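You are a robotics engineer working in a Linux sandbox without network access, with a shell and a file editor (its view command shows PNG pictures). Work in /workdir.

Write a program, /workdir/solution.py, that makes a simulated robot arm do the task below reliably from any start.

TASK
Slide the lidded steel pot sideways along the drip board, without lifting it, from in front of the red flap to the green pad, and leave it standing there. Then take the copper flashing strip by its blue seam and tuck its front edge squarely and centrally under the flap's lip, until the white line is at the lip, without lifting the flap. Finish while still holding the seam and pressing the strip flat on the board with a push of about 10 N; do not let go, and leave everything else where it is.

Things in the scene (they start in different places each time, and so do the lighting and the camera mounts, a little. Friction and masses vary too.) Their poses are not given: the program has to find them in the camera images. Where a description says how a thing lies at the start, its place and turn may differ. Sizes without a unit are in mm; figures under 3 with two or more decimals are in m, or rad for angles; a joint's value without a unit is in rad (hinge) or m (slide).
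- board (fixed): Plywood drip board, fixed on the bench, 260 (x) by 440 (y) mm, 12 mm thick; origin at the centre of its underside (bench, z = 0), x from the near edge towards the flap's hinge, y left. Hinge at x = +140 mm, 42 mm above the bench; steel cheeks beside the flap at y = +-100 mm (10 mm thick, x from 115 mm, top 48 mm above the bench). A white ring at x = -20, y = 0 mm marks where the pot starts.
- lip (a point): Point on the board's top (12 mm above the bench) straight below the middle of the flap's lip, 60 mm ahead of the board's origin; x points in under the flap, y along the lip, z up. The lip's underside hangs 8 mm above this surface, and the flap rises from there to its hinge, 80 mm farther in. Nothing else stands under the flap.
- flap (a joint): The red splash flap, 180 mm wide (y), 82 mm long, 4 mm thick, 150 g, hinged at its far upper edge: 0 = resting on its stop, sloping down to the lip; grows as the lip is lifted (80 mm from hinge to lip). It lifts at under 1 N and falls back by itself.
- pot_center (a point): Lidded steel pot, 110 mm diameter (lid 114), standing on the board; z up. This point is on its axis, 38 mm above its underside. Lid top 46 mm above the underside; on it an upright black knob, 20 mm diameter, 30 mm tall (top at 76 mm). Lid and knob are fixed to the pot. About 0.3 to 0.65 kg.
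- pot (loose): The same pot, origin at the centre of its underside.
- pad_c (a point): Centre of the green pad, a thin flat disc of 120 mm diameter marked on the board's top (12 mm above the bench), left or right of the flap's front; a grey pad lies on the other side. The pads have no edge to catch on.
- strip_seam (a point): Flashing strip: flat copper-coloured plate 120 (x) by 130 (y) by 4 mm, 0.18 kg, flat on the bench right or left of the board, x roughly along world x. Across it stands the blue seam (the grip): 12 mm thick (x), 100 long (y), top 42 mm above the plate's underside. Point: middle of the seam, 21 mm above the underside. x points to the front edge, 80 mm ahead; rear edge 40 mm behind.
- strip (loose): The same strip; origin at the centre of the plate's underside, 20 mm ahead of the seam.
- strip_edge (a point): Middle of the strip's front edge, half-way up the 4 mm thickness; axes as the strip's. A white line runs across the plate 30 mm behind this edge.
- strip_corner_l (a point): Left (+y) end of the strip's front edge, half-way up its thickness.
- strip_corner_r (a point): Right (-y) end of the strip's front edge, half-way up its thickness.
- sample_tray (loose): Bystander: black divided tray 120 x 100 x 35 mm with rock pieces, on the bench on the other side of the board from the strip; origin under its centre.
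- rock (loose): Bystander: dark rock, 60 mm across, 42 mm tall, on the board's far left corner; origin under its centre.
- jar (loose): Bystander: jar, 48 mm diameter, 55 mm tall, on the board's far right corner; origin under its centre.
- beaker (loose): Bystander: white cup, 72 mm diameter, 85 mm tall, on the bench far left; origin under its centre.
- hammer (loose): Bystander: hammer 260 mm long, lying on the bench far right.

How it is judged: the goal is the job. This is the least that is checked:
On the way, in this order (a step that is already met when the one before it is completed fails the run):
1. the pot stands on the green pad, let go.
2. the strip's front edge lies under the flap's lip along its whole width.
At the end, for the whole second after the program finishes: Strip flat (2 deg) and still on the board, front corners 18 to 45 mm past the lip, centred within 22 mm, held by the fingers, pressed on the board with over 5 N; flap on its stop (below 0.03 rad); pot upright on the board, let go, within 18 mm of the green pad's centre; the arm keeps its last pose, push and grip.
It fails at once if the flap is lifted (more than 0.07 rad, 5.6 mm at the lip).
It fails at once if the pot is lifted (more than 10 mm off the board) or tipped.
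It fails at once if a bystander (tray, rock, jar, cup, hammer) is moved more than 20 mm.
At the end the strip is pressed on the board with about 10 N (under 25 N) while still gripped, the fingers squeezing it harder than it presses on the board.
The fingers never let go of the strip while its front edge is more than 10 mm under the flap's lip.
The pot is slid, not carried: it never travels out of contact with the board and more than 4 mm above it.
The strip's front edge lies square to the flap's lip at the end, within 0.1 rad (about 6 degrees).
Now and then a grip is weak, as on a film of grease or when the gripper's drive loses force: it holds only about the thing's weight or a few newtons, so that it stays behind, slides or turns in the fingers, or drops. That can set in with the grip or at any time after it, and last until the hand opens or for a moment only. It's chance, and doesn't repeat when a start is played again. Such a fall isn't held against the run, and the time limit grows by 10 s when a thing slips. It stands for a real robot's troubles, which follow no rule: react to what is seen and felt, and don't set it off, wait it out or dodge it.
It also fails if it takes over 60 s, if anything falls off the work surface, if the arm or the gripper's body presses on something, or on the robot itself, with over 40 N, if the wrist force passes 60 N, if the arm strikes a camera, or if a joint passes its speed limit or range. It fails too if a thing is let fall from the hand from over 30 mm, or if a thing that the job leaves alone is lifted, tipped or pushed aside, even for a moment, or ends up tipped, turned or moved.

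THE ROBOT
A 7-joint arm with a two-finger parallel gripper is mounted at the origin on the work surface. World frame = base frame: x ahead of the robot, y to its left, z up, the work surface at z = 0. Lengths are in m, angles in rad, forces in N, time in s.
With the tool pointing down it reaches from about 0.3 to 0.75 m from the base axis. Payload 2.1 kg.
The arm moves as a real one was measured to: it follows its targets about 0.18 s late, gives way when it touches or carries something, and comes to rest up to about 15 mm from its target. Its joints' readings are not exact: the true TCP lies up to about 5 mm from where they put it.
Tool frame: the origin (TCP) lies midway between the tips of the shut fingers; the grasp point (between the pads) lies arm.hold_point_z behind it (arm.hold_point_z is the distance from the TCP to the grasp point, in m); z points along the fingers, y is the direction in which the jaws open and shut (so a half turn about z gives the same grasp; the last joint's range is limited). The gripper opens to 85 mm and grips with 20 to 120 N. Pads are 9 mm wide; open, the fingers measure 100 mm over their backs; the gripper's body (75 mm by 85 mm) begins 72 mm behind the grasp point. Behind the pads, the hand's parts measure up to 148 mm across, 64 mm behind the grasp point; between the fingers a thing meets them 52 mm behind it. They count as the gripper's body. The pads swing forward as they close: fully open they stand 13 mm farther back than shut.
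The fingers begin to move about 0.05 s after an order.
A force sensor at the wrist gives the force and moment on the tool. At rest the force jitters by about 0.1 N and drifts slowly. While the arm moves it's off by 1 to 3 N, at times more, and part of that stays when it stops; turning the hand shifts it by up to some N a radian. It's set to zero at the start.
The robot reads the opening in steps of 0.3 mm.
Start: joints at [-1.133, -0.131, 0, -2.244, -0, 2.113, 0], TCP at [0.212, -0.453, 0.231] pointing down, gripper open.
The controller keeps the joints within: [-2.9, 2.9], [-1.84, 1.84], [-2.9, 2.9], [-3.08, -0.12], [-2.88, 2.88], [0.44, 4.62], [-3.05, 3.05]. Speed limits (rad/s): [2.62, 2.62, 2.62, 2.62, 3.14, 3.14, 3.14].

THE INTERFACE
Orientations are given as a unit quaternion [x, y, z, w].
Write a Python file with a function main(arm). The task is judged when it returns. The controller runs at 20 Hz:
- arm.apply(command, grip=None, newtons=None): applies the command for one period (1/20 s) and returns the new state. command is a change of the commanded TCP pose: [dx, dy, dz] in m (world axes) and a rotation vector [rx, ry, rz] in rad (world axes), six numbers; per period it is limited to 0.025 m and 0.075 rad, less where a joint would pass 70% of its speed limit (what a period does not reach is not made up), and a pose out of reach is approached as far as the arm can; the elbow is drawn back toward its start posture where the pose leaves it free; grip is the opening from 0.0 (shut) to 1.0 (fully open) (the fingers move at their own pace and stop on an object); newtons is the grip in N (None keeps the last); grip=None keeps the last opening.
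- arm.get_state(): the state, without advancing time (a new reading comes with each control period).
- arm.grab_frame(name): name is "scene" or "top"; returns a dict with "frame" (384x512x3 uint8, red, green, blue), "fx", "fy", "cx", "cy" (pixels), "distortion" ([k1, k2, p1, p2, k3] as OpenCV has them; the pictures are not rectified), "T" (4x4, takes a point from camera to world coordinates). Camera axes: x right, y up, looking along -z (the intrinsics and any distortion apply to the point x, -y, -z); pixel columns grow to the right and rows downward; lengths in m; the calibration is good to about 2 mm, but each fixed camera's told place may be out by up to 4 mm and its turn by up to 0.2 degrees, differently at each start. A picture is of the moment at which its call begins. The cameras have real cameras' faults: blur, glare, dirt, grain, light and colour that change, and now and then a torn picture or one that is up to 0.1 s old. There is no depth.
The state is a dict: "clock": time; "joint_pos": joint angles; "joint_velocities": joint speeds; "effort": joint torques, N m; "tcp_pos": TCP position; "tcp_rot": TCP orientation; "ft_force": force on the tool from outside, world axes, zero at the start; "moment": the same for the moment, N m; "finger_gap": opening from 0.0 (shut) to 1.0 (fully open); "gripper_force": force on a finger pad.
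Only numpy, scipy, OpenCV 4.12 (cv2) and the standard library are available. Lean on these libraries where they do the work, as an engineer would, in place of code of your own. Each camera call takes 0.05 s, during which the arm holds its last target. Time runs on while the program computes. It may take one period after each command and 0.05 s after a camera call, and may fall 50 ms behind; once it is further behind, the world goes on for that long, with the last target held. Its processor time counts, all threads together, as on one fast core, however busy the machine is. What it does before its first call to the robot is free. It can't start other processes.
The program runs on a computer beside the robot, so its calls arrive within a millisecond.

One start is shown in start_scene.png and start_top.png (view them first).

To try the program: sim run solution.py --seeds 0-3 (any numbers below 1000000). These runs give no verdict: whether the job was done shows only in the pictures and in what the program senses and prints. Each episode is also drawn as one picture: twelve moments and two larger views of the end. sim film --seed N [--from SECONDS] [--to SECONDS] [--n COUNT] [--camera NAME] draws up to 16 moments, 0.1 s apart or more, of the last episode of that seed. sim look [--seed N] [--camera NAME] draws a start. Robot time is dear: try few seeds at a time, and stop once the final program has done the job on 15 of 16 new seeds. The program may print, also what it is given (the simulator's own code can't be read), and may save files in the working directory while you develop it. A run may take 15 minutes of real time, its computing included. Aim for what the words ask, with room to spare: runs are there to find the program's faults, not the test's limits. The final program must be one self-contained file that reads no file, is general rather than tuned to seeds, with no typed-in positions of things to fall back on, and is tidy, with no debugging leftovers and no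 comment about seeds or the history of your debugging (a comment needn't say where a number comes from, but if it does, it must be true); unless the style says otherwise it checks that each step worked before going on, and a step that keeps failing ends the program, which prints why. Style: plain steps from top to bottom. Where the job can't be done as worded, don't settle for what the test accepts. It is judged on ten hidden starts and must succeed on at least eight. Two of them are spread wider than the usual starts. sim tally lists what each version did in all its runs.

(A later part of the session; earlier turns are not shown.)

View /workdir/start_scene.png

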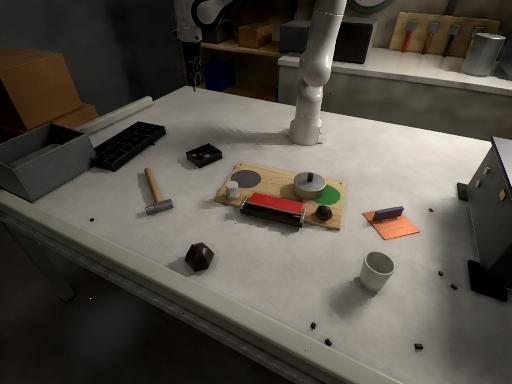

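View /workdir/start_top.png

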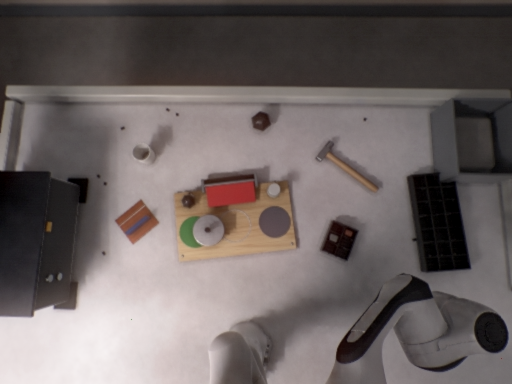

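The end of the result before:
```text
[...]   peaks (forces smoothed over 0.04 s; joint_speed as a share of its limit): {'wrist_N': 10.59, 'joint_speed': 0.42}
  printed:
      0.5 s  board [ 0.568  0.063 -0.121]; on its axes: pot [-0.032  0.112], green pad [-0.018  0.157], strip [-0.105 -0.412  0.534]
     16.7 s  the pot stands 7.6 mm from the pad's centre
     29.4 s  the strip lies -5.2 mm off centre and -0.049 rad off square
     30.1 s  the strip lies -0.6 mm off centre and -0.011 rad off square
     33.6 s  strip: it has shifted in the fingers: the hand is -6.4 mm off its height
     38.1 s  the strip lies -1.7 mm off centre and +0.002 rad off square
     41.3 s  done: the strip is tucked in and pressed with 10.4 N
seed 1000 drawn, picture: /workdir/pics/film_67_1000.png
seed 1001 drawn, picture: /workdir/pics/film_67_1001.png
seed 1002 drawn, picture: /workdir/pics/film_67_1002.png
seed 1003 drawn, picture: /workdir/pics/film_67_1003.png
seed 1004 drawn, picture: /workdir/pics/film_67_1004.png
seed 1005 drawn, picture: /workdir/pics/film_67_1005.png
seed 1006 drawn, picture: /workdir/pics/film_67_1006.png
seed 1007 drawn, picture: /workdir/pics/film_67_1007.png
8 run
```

```bash
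cd /workdir; sim run solution.py --seeds 1008-1015 | grep -v drawn; python3 - <<'E'
import cv2,glob,numpy as np
o=[]
for s in range(1000,1016):
    im=cv2.imread(glob.glob(f'pics/film_*_{s}.png')[0])[675:,600:]
    r=im.astype(int);m=(r[...,2]>r[...,1]*1.6)&(r[...,2]>100)&(abs(r[...,1]-r[...,0])<18);m[:190]=0
    y,x=np.median(np.argwhere(m),0)
    c=cv2.resize(cv2.getRectSubPix(im,(190,120),(float(x),float(y-18))),None,fx=2.6,fy=2.6,interpolation=cv2.INTER_CUBIC);cv2.putText(c,str(s),(4,20),0,.7,(0,0,0),2);o.append(c)
cv2.imwrite('pics/x.png',np.vstack([np.hstack(o[i:i+4]) for i in range(0,16,4)]))
E
```

View /workdir/pics/x.png

```text
seed 1008: ran (36.14 s, 0.19 s of it while the program computed)
  peaks (forces smoothed over 0.04 s; joint_speed as a share of its limit): {'wrist_N': 9.74, 'joint_speed': 0.41}
  printed:
      0.5 s  board [ 0.568 -0.056  0.196]; on its axes: pot [-0.036  0.097], green pad [-0.03  -0.156], strip [-0.259 -0.31  -0.189]
     17.9 s  the pot stands 5.8 mm from the pad's centre
     29.9 s  the strip lies -2.6 mm off centre and -0.025 rad off square
     31.8 s  the strip lies -1.1 mm off centre and +0.007 rad off square
     34.8 s  done: the strip is tucked in and pressed with 10.5 N
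seed 1009: ran (35.45 s, 0.25 s of it while the program computed)
  peaks (forces smoothed over 0.04 s; joint_speed as a share of its limit): {'wrist_N': 9.66, 'joint_speed': 0.42}
  printed:
      0.5 s  board [ 0.513  0.078 -0.086]; on its axes: pot [-0.038 -0.089], green pad [-0.014  0.155], strip [-0.078 -0.37  -0.257]
     18.3 s  the pot stands 3.8 mm from the pad's centre
     31.1 s  the strip lies -0.9 mm off centre and -0.018 rad off square
     34.1 s  done: the strip is tucked in and pressed with 10.8 N
seed 1010: ran (32.16 s, 0.21 s of it while the program computed)
  peaks (forces smoothed over 0.04 s; joint_speed as a share of its limit): {'wrist_N': 9.41, 'joint_speed': 0.42}
  printed:
      0.5 s  board [ 0.504 -0.011  0.193]; on its axes: pot [-0.045 -0.119], green pad [-0.019 -0.158], strip [-0.171 -0.337 -0.886]
     15.1 s  the pot stands 4.4 mm from the pad's centre
     27.7 s  the strip lies -0.7 mm off centre and -0.004 rad off square
     30.9 s  done: the strip is tucked in and pressed with 10.4 N
seed 1011: ran (40.95 s, 0.25 s of it while the program computed)
  peaks (forces smoothed over 0.04 s; joint_speed as a share of its limit): {'wrist_N': 10.0, 'joint_speed': 0.42}
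  printed:
      0.5 s  board [ 0.528  0.065 -0.164]; on its axes: pot [-0.054  0.023], green pad [-0.028  0.154], strip [-0.033 -0.548  0.094]
     17.1 s  the pot stands 6.1 mm from the pad's centre
     22.8 s  strip: the grip is down to 7 N
     36.0 s  the strip lies -5.7 mm off centre and -0.044 rad off square
     36.6 s  the strip lies +0.5 mm off centre and -0.006 rad off square
     39.6 s  done: the strip is tucked in and pressed with 11.0 N
seed 1012: ran (52.2 s, 0.2 s of it while the program computed)
  peaks (forces smoothed over 0.04 s; joint_speed as a share of its limit): {'wrist_N': 10.79, 'joint_speed': 0.42}
  printed:
      0.5 s  board [ 0.575 -0.042  0.146]; on its axes: pot [-0.026  0.113], green pad [-0.019  0.156], strip [-0.077  0.431 -0.816]
     16.0 s  the pot stands 5.8 mm from the pad's centre
     23.6 s  strip: the grip is down to 22 N
     28.6 s  strip: the grip is down to 35 N
     38.7 s  the strip lies +7.5 mm off centre and -0.056 rad off square
     39.8 s  the strip lies +0.1 mm off centre and -0.013 rad off square
     43.4 s  strip: it has shifted in the fingers: the hand is -6.3 mm off its height
     47.9 s  the strip lies +1.2 mm off centre and -0.001 rad off square
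     50.9 s  done: the strip is tucked in and pressed with 10.3 N
seed 1013: ran (33.21 s, 0.21 s of it while the program computed)
  peaks (forces smoothed over 0.04 s; joint_speed as a share of its limit): {'wrist_N': 10.12, 'joint_speed': 0.42}
  printed:
      0.5 s  board [ 0.515 -0.095 -0.016]; on its axes: pot [-0.039 -0.029], green pad [-0.015  0.153], strip [-0.166  0.436  0.217]
     16.5 s  the pot stands 4.5 mm from the pad's centre
     28.1 s  the strip lies +5.3 mm off centre and -0.022 rad off square
     28.9 s  the strip lies +1.0 mm off centre and -0.012 rad off square
     31.9 s  done: the strip is tucked in and pressed with 10.5 N
seed 1014: ran (44.91 s, 0.26 s of it while the program computed)
  peaks (forces smoothed over 0.04 s; joint_speed as a share of its limit): {'wrist_N': 23.46, 'joint_speed': 0.42}
  printed:
      0.5 s  board [0.47  0.058 0.198]; on its axes: pot [-0.038 -0.095], green pad [-0.02   0.152], strip [-0.006  0.401 -0.245]
     17.1 s  the pot stands 2.0 mm from the pad's centre
     26.6 s  strip: the grip is down to 29 N
     35.4 s  strip: it was picked up off the board's edge and needs a flat grip
     38.9 s  the strip lies +4.2 mm off centre and -0.034 rad off square
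     39.9 s  the strip lies -0.2 mm off centre and -0.008 rad off square
     43.6 s  done: the strip is tucked in and pressed with 10.1 N
seed 1015: ran (33.79 s, 0.24 s of it while the program computed)
  peaks (forces smoothed over 0.04 s; joint_speed as a share of its limit): {'wrist_N': 10.54, 'joint_speed': 0.42}
  printed:
      0.5 s  board [ 0.452  0.005 -0.164]; on its axes: pot [-0.036  0.111], green pad [-0.03   0.153], strip [-0.152  0.382  0.222]
     15.8 s  the pot stands 4.3 mm from the pad's centre
     29.5 s  the strip lies +1.1 mm off centre and -0.014 rad off square
     32.5 s  done: the strip is tucked in and pressed with 10.3 N
8 run
numpy/_core/fromnumeric.py:3860: RuntimeWarning: Mean of empty slice.
  return _methods._mean(a, axis=axis, dtype=dtype,
numpy/_core/_methods.py:136: RuntimeWarning: invalid value encountered in divide
  ret = um.true_divide(
bash:  2572 Segmentation fault         python3 - <<'E'
import cv2,glob,numpy as np
o=[]
for s in range(1000,1016):
    im=cv2.imread(glob.glob(f'pics/film_*_{s}.png')[0])[675:,600:]
    r=im.astype(int);m=(r[...,2]>r[...,1]*1.6)&(r[...,2]>100)&(abs(r[...,1]-r[...,0])<18);m[:190]=0
    y,x=np.median(np.argwhere(m),0)
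    c=cv2.resize(cv2.getRectSubPix(im,(190,120),(float(x),float(y-18))),None,fx=2.6,fy=2.6,interpolation=cv2.INTER_CUBIC);cv2.putText(c,str(s),(4,20),0,.7,(0,0,0),2);o.append(c)
cv2.imwrite('pics/x.png',np.vstack([np.hstack(o[i:i+4]) for i in range(0,16,4)]))
E
```

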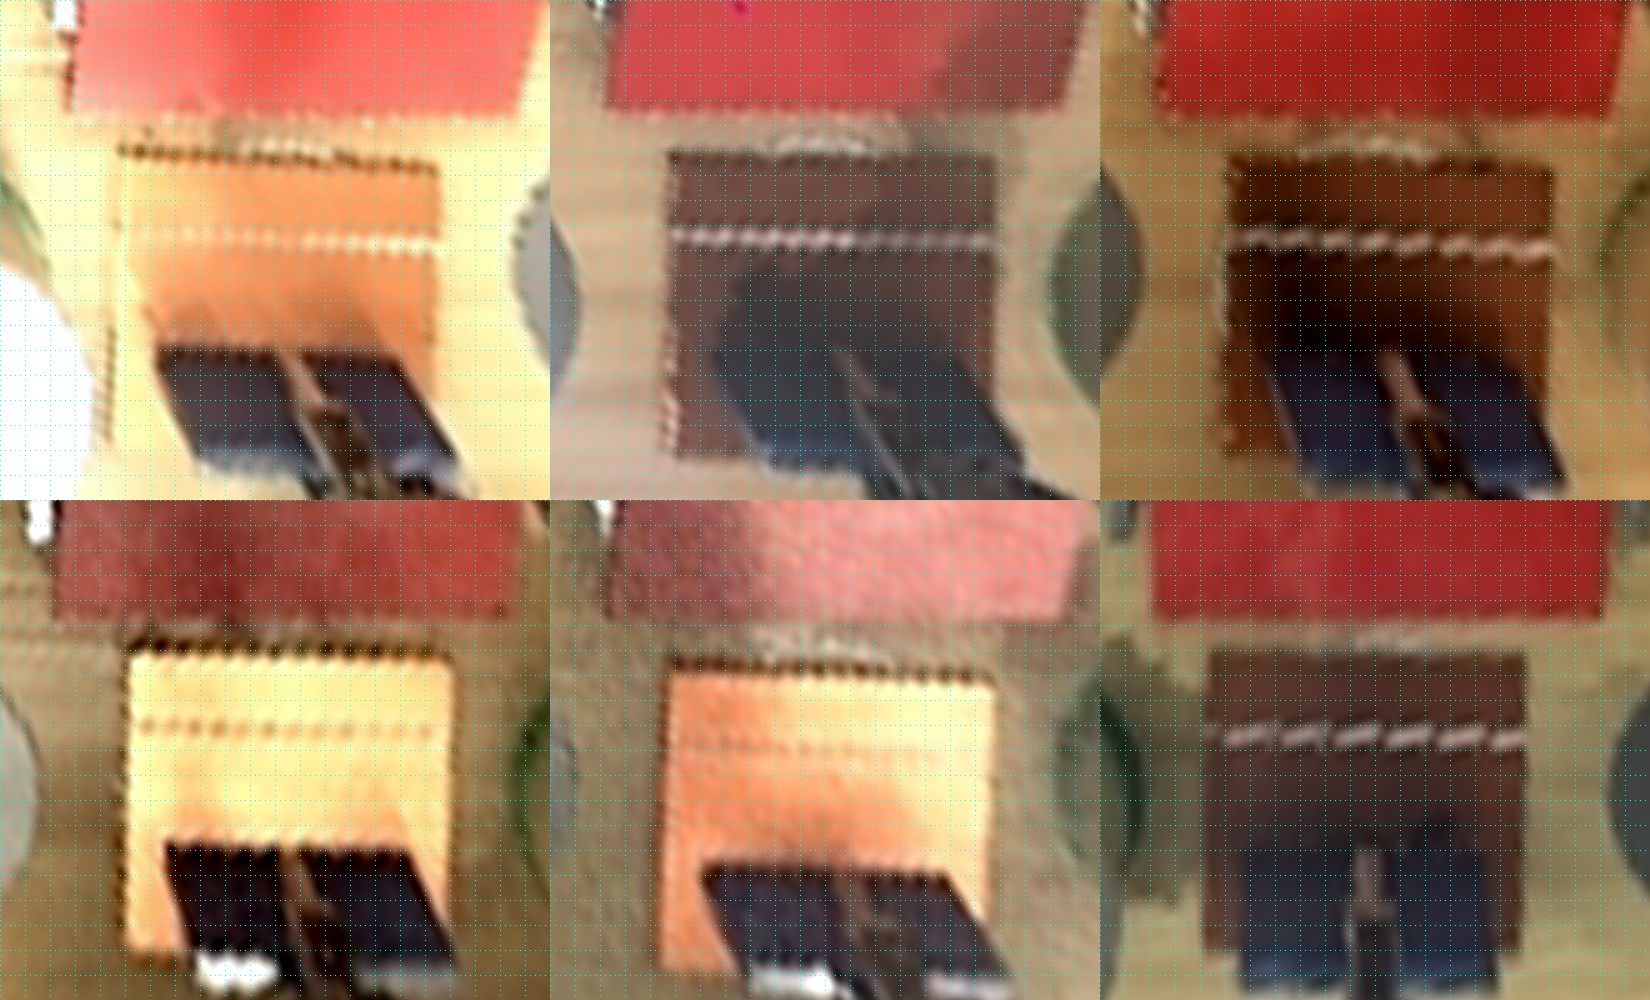

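```bash
cd /workdir; python3 - <<'E'
import cv2,glob,numpy as np
o=[];d=[]
for s in range(1000,1016):
    f=cv2.imread(glob.glob(f'pics/film_*_{s}.png')[0]);im=f[675:,600:]
    c=cv2.resize(im[160:320,200:440],None,fx=2,fy=2,interpolation=cv2.INTER_CUBIC);cv2.putText(c,str(s),(4,20),0,.7,(0,0,0),2);o.append(c)
    a,b=f[60:200,30:290],f[510:650,930:1190]
    d.append(cv2.resize(np.dstack([a[...,1],a[...,1],b[...,1]]),None,fx=1.85,fy=1.85,interpolation=cv2.INTER_CUBIC))
for n,o in(('end',o),('diff',d)):cv2.imwrite(f'pics/{n}.png',np.vstack([np.hstack(o[i:i+4]) for i in range(0,16,4)]))
E
sim tally solution.py | tail; grep -n "print(\|open(" solution.py; sim film --seed 1012 --from 39.5 --to 51 --n 12
```

View /workdir/pics/end.png

View /workdir/pics/diff.png

```text
version 2, dyn.py: 1 runs, on seeds 1; peak wrist force 1 N, highest fall 0 mm, largest shift of a thing to be left alone 0 mm
version 3, dev.py: 1 runs, on seeds 0; peak wrist force 27 N, highest fall 68 mm, largest shift of a thing to be left alone 0 mm
version 4, dev.py: 2 runs, on seeds 0-1; peak wrist force 10 N, highest fall 0 mm, largest shift of a thing to be left alone 0 mm
version 5, cap.py: 32 runs, on seeds 100-131; peak wrist force 0 N, highest fall 0 mm, largest shift of a thing to be left alone 0 mm
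version 6, dev.py: 4 runs, on seeds 103,117-118,123; peak wrist force 23 N, highest fall 0 mm, largest shift of a thing to be left alone 0 mm
version 7, dev.py: 6 runs, on seeds 105,109,112,120,126,131; peak wrist force 23 N, highest fall 0 mm, largest shift of a thing to be left alone 0 mm
version 8, dev.py: 2 runs, on seeds 1,5; peak wrist force 10 N, highest fall 13 mm, largest shift of a thing to be left alone 0 mm
version 9, dev.py: 1 runs, on seeds 4; peak wrist force 21 N, highest fall 52 mm, largest shift of a thing to be left alone 0 mm
version 10, dev.py: 2 runs, on seeds 6-7; peak wrist force 10 N, highest fall 0 mm, largest shift of a thing to be left alone 0 mm
version 11, solution.py as it stands: 16 runs, on seeds 1000-1015; peak wrist force 24 N, highest fall 0 mm, largest shift of a thing to be left alone 0 mm
409:    print(f"{arm.get_state()['clock']:5.1f} s  {text}")
picture: /workdir/pics/part_0_1012.png
```

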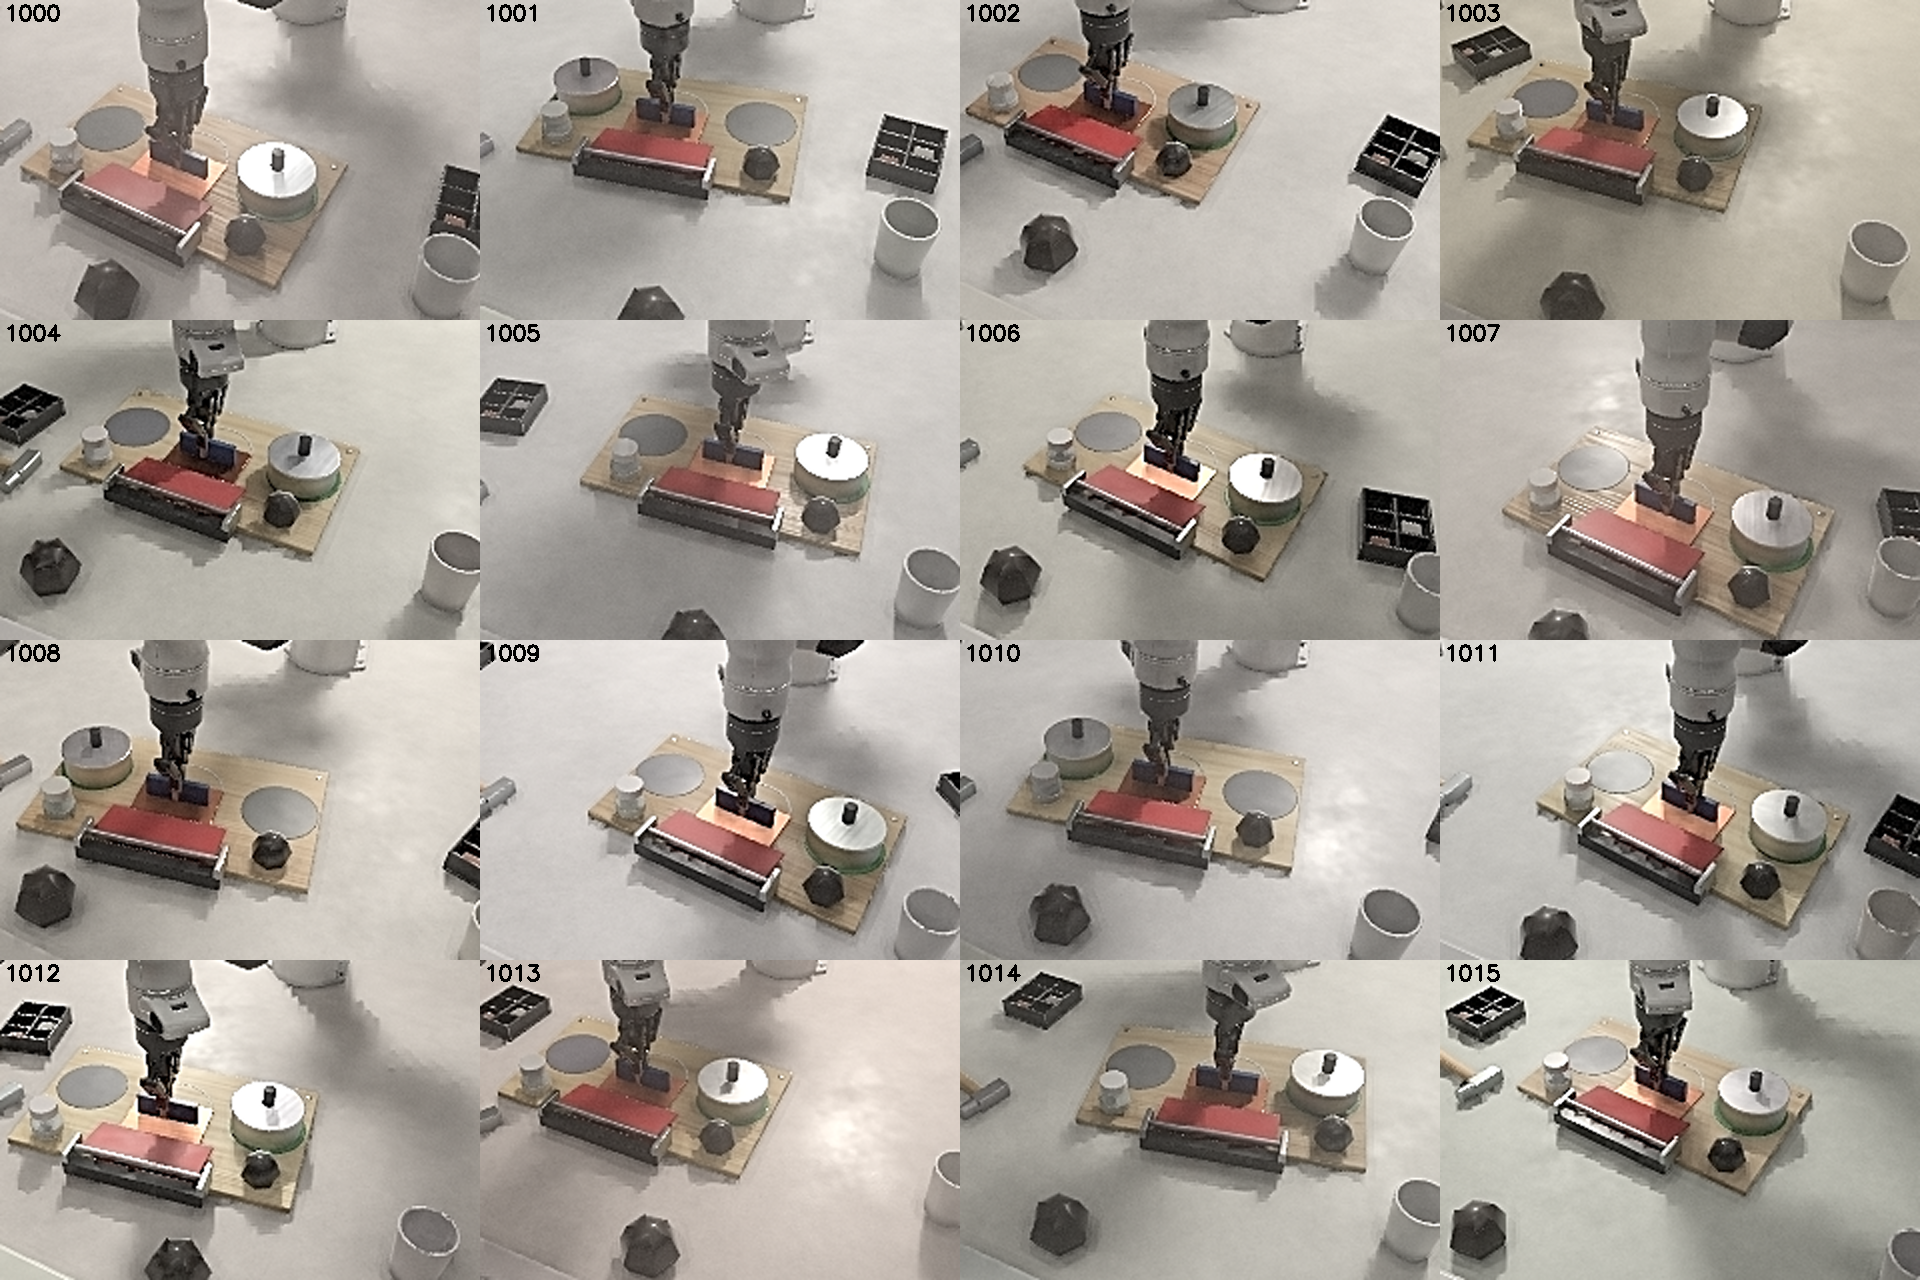

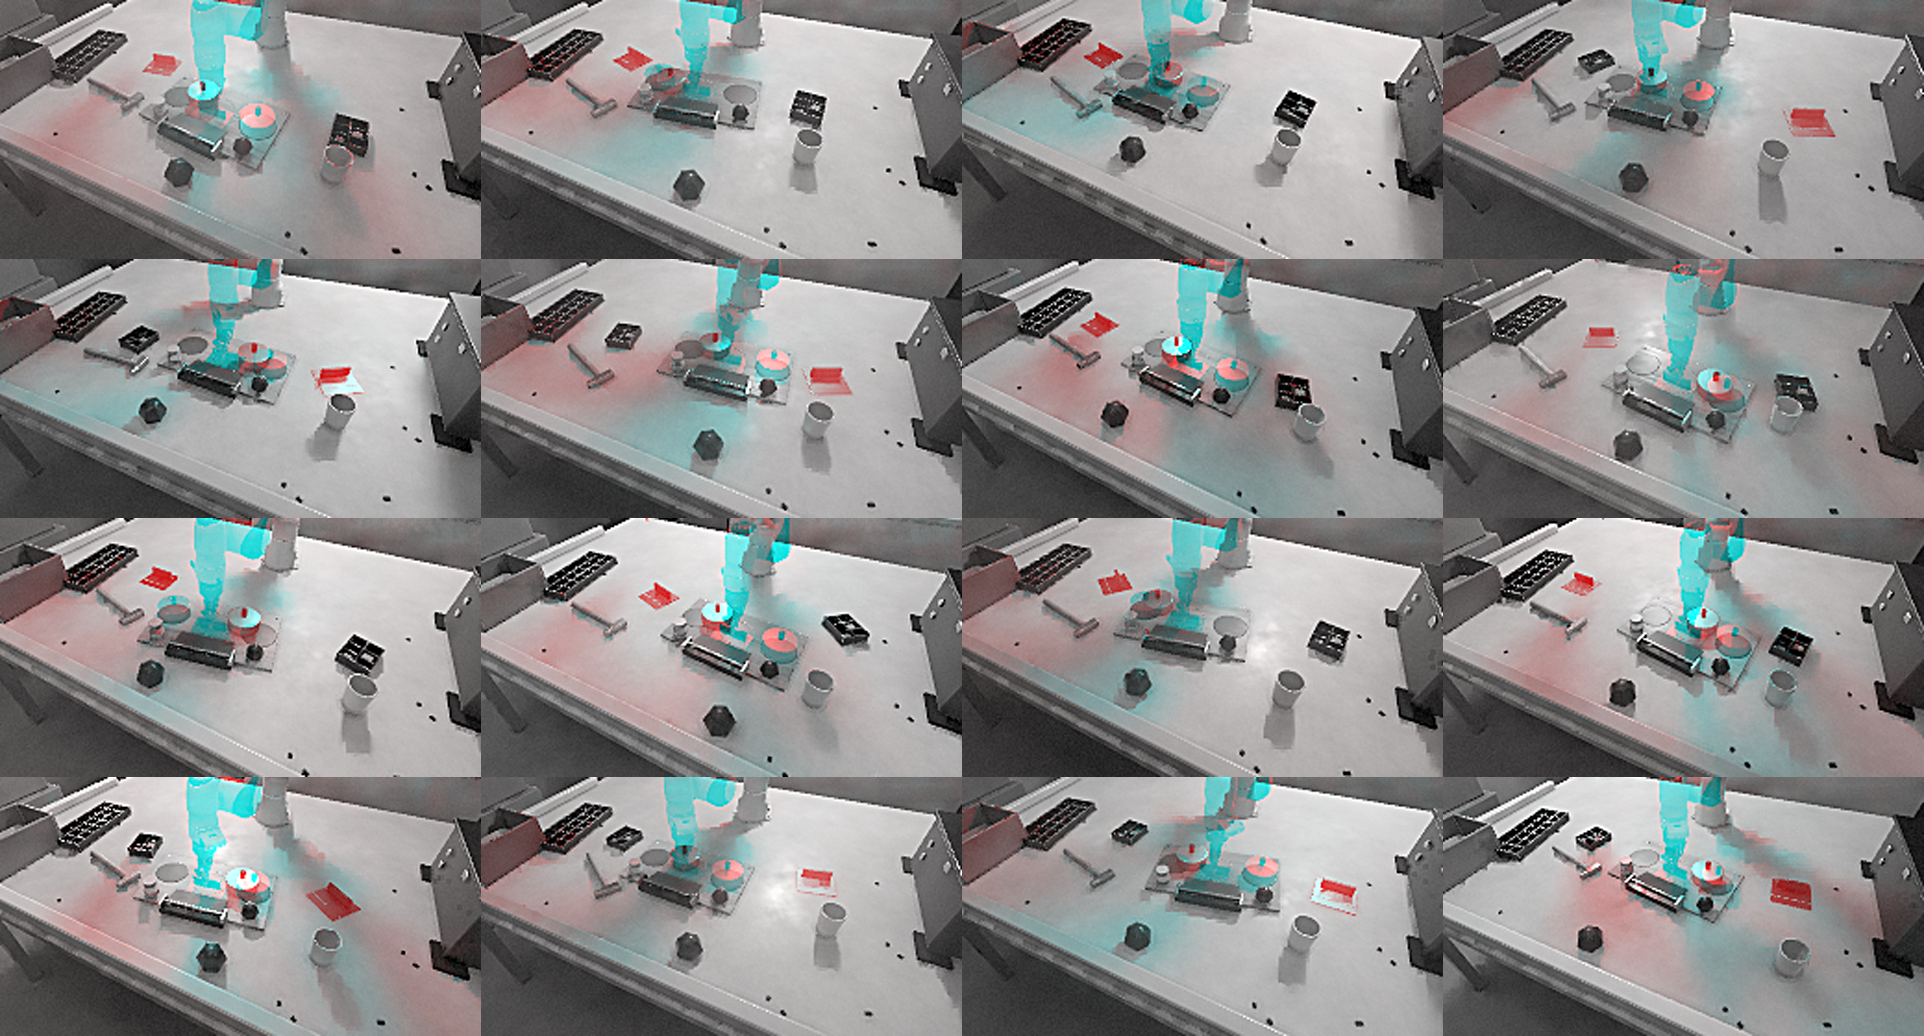

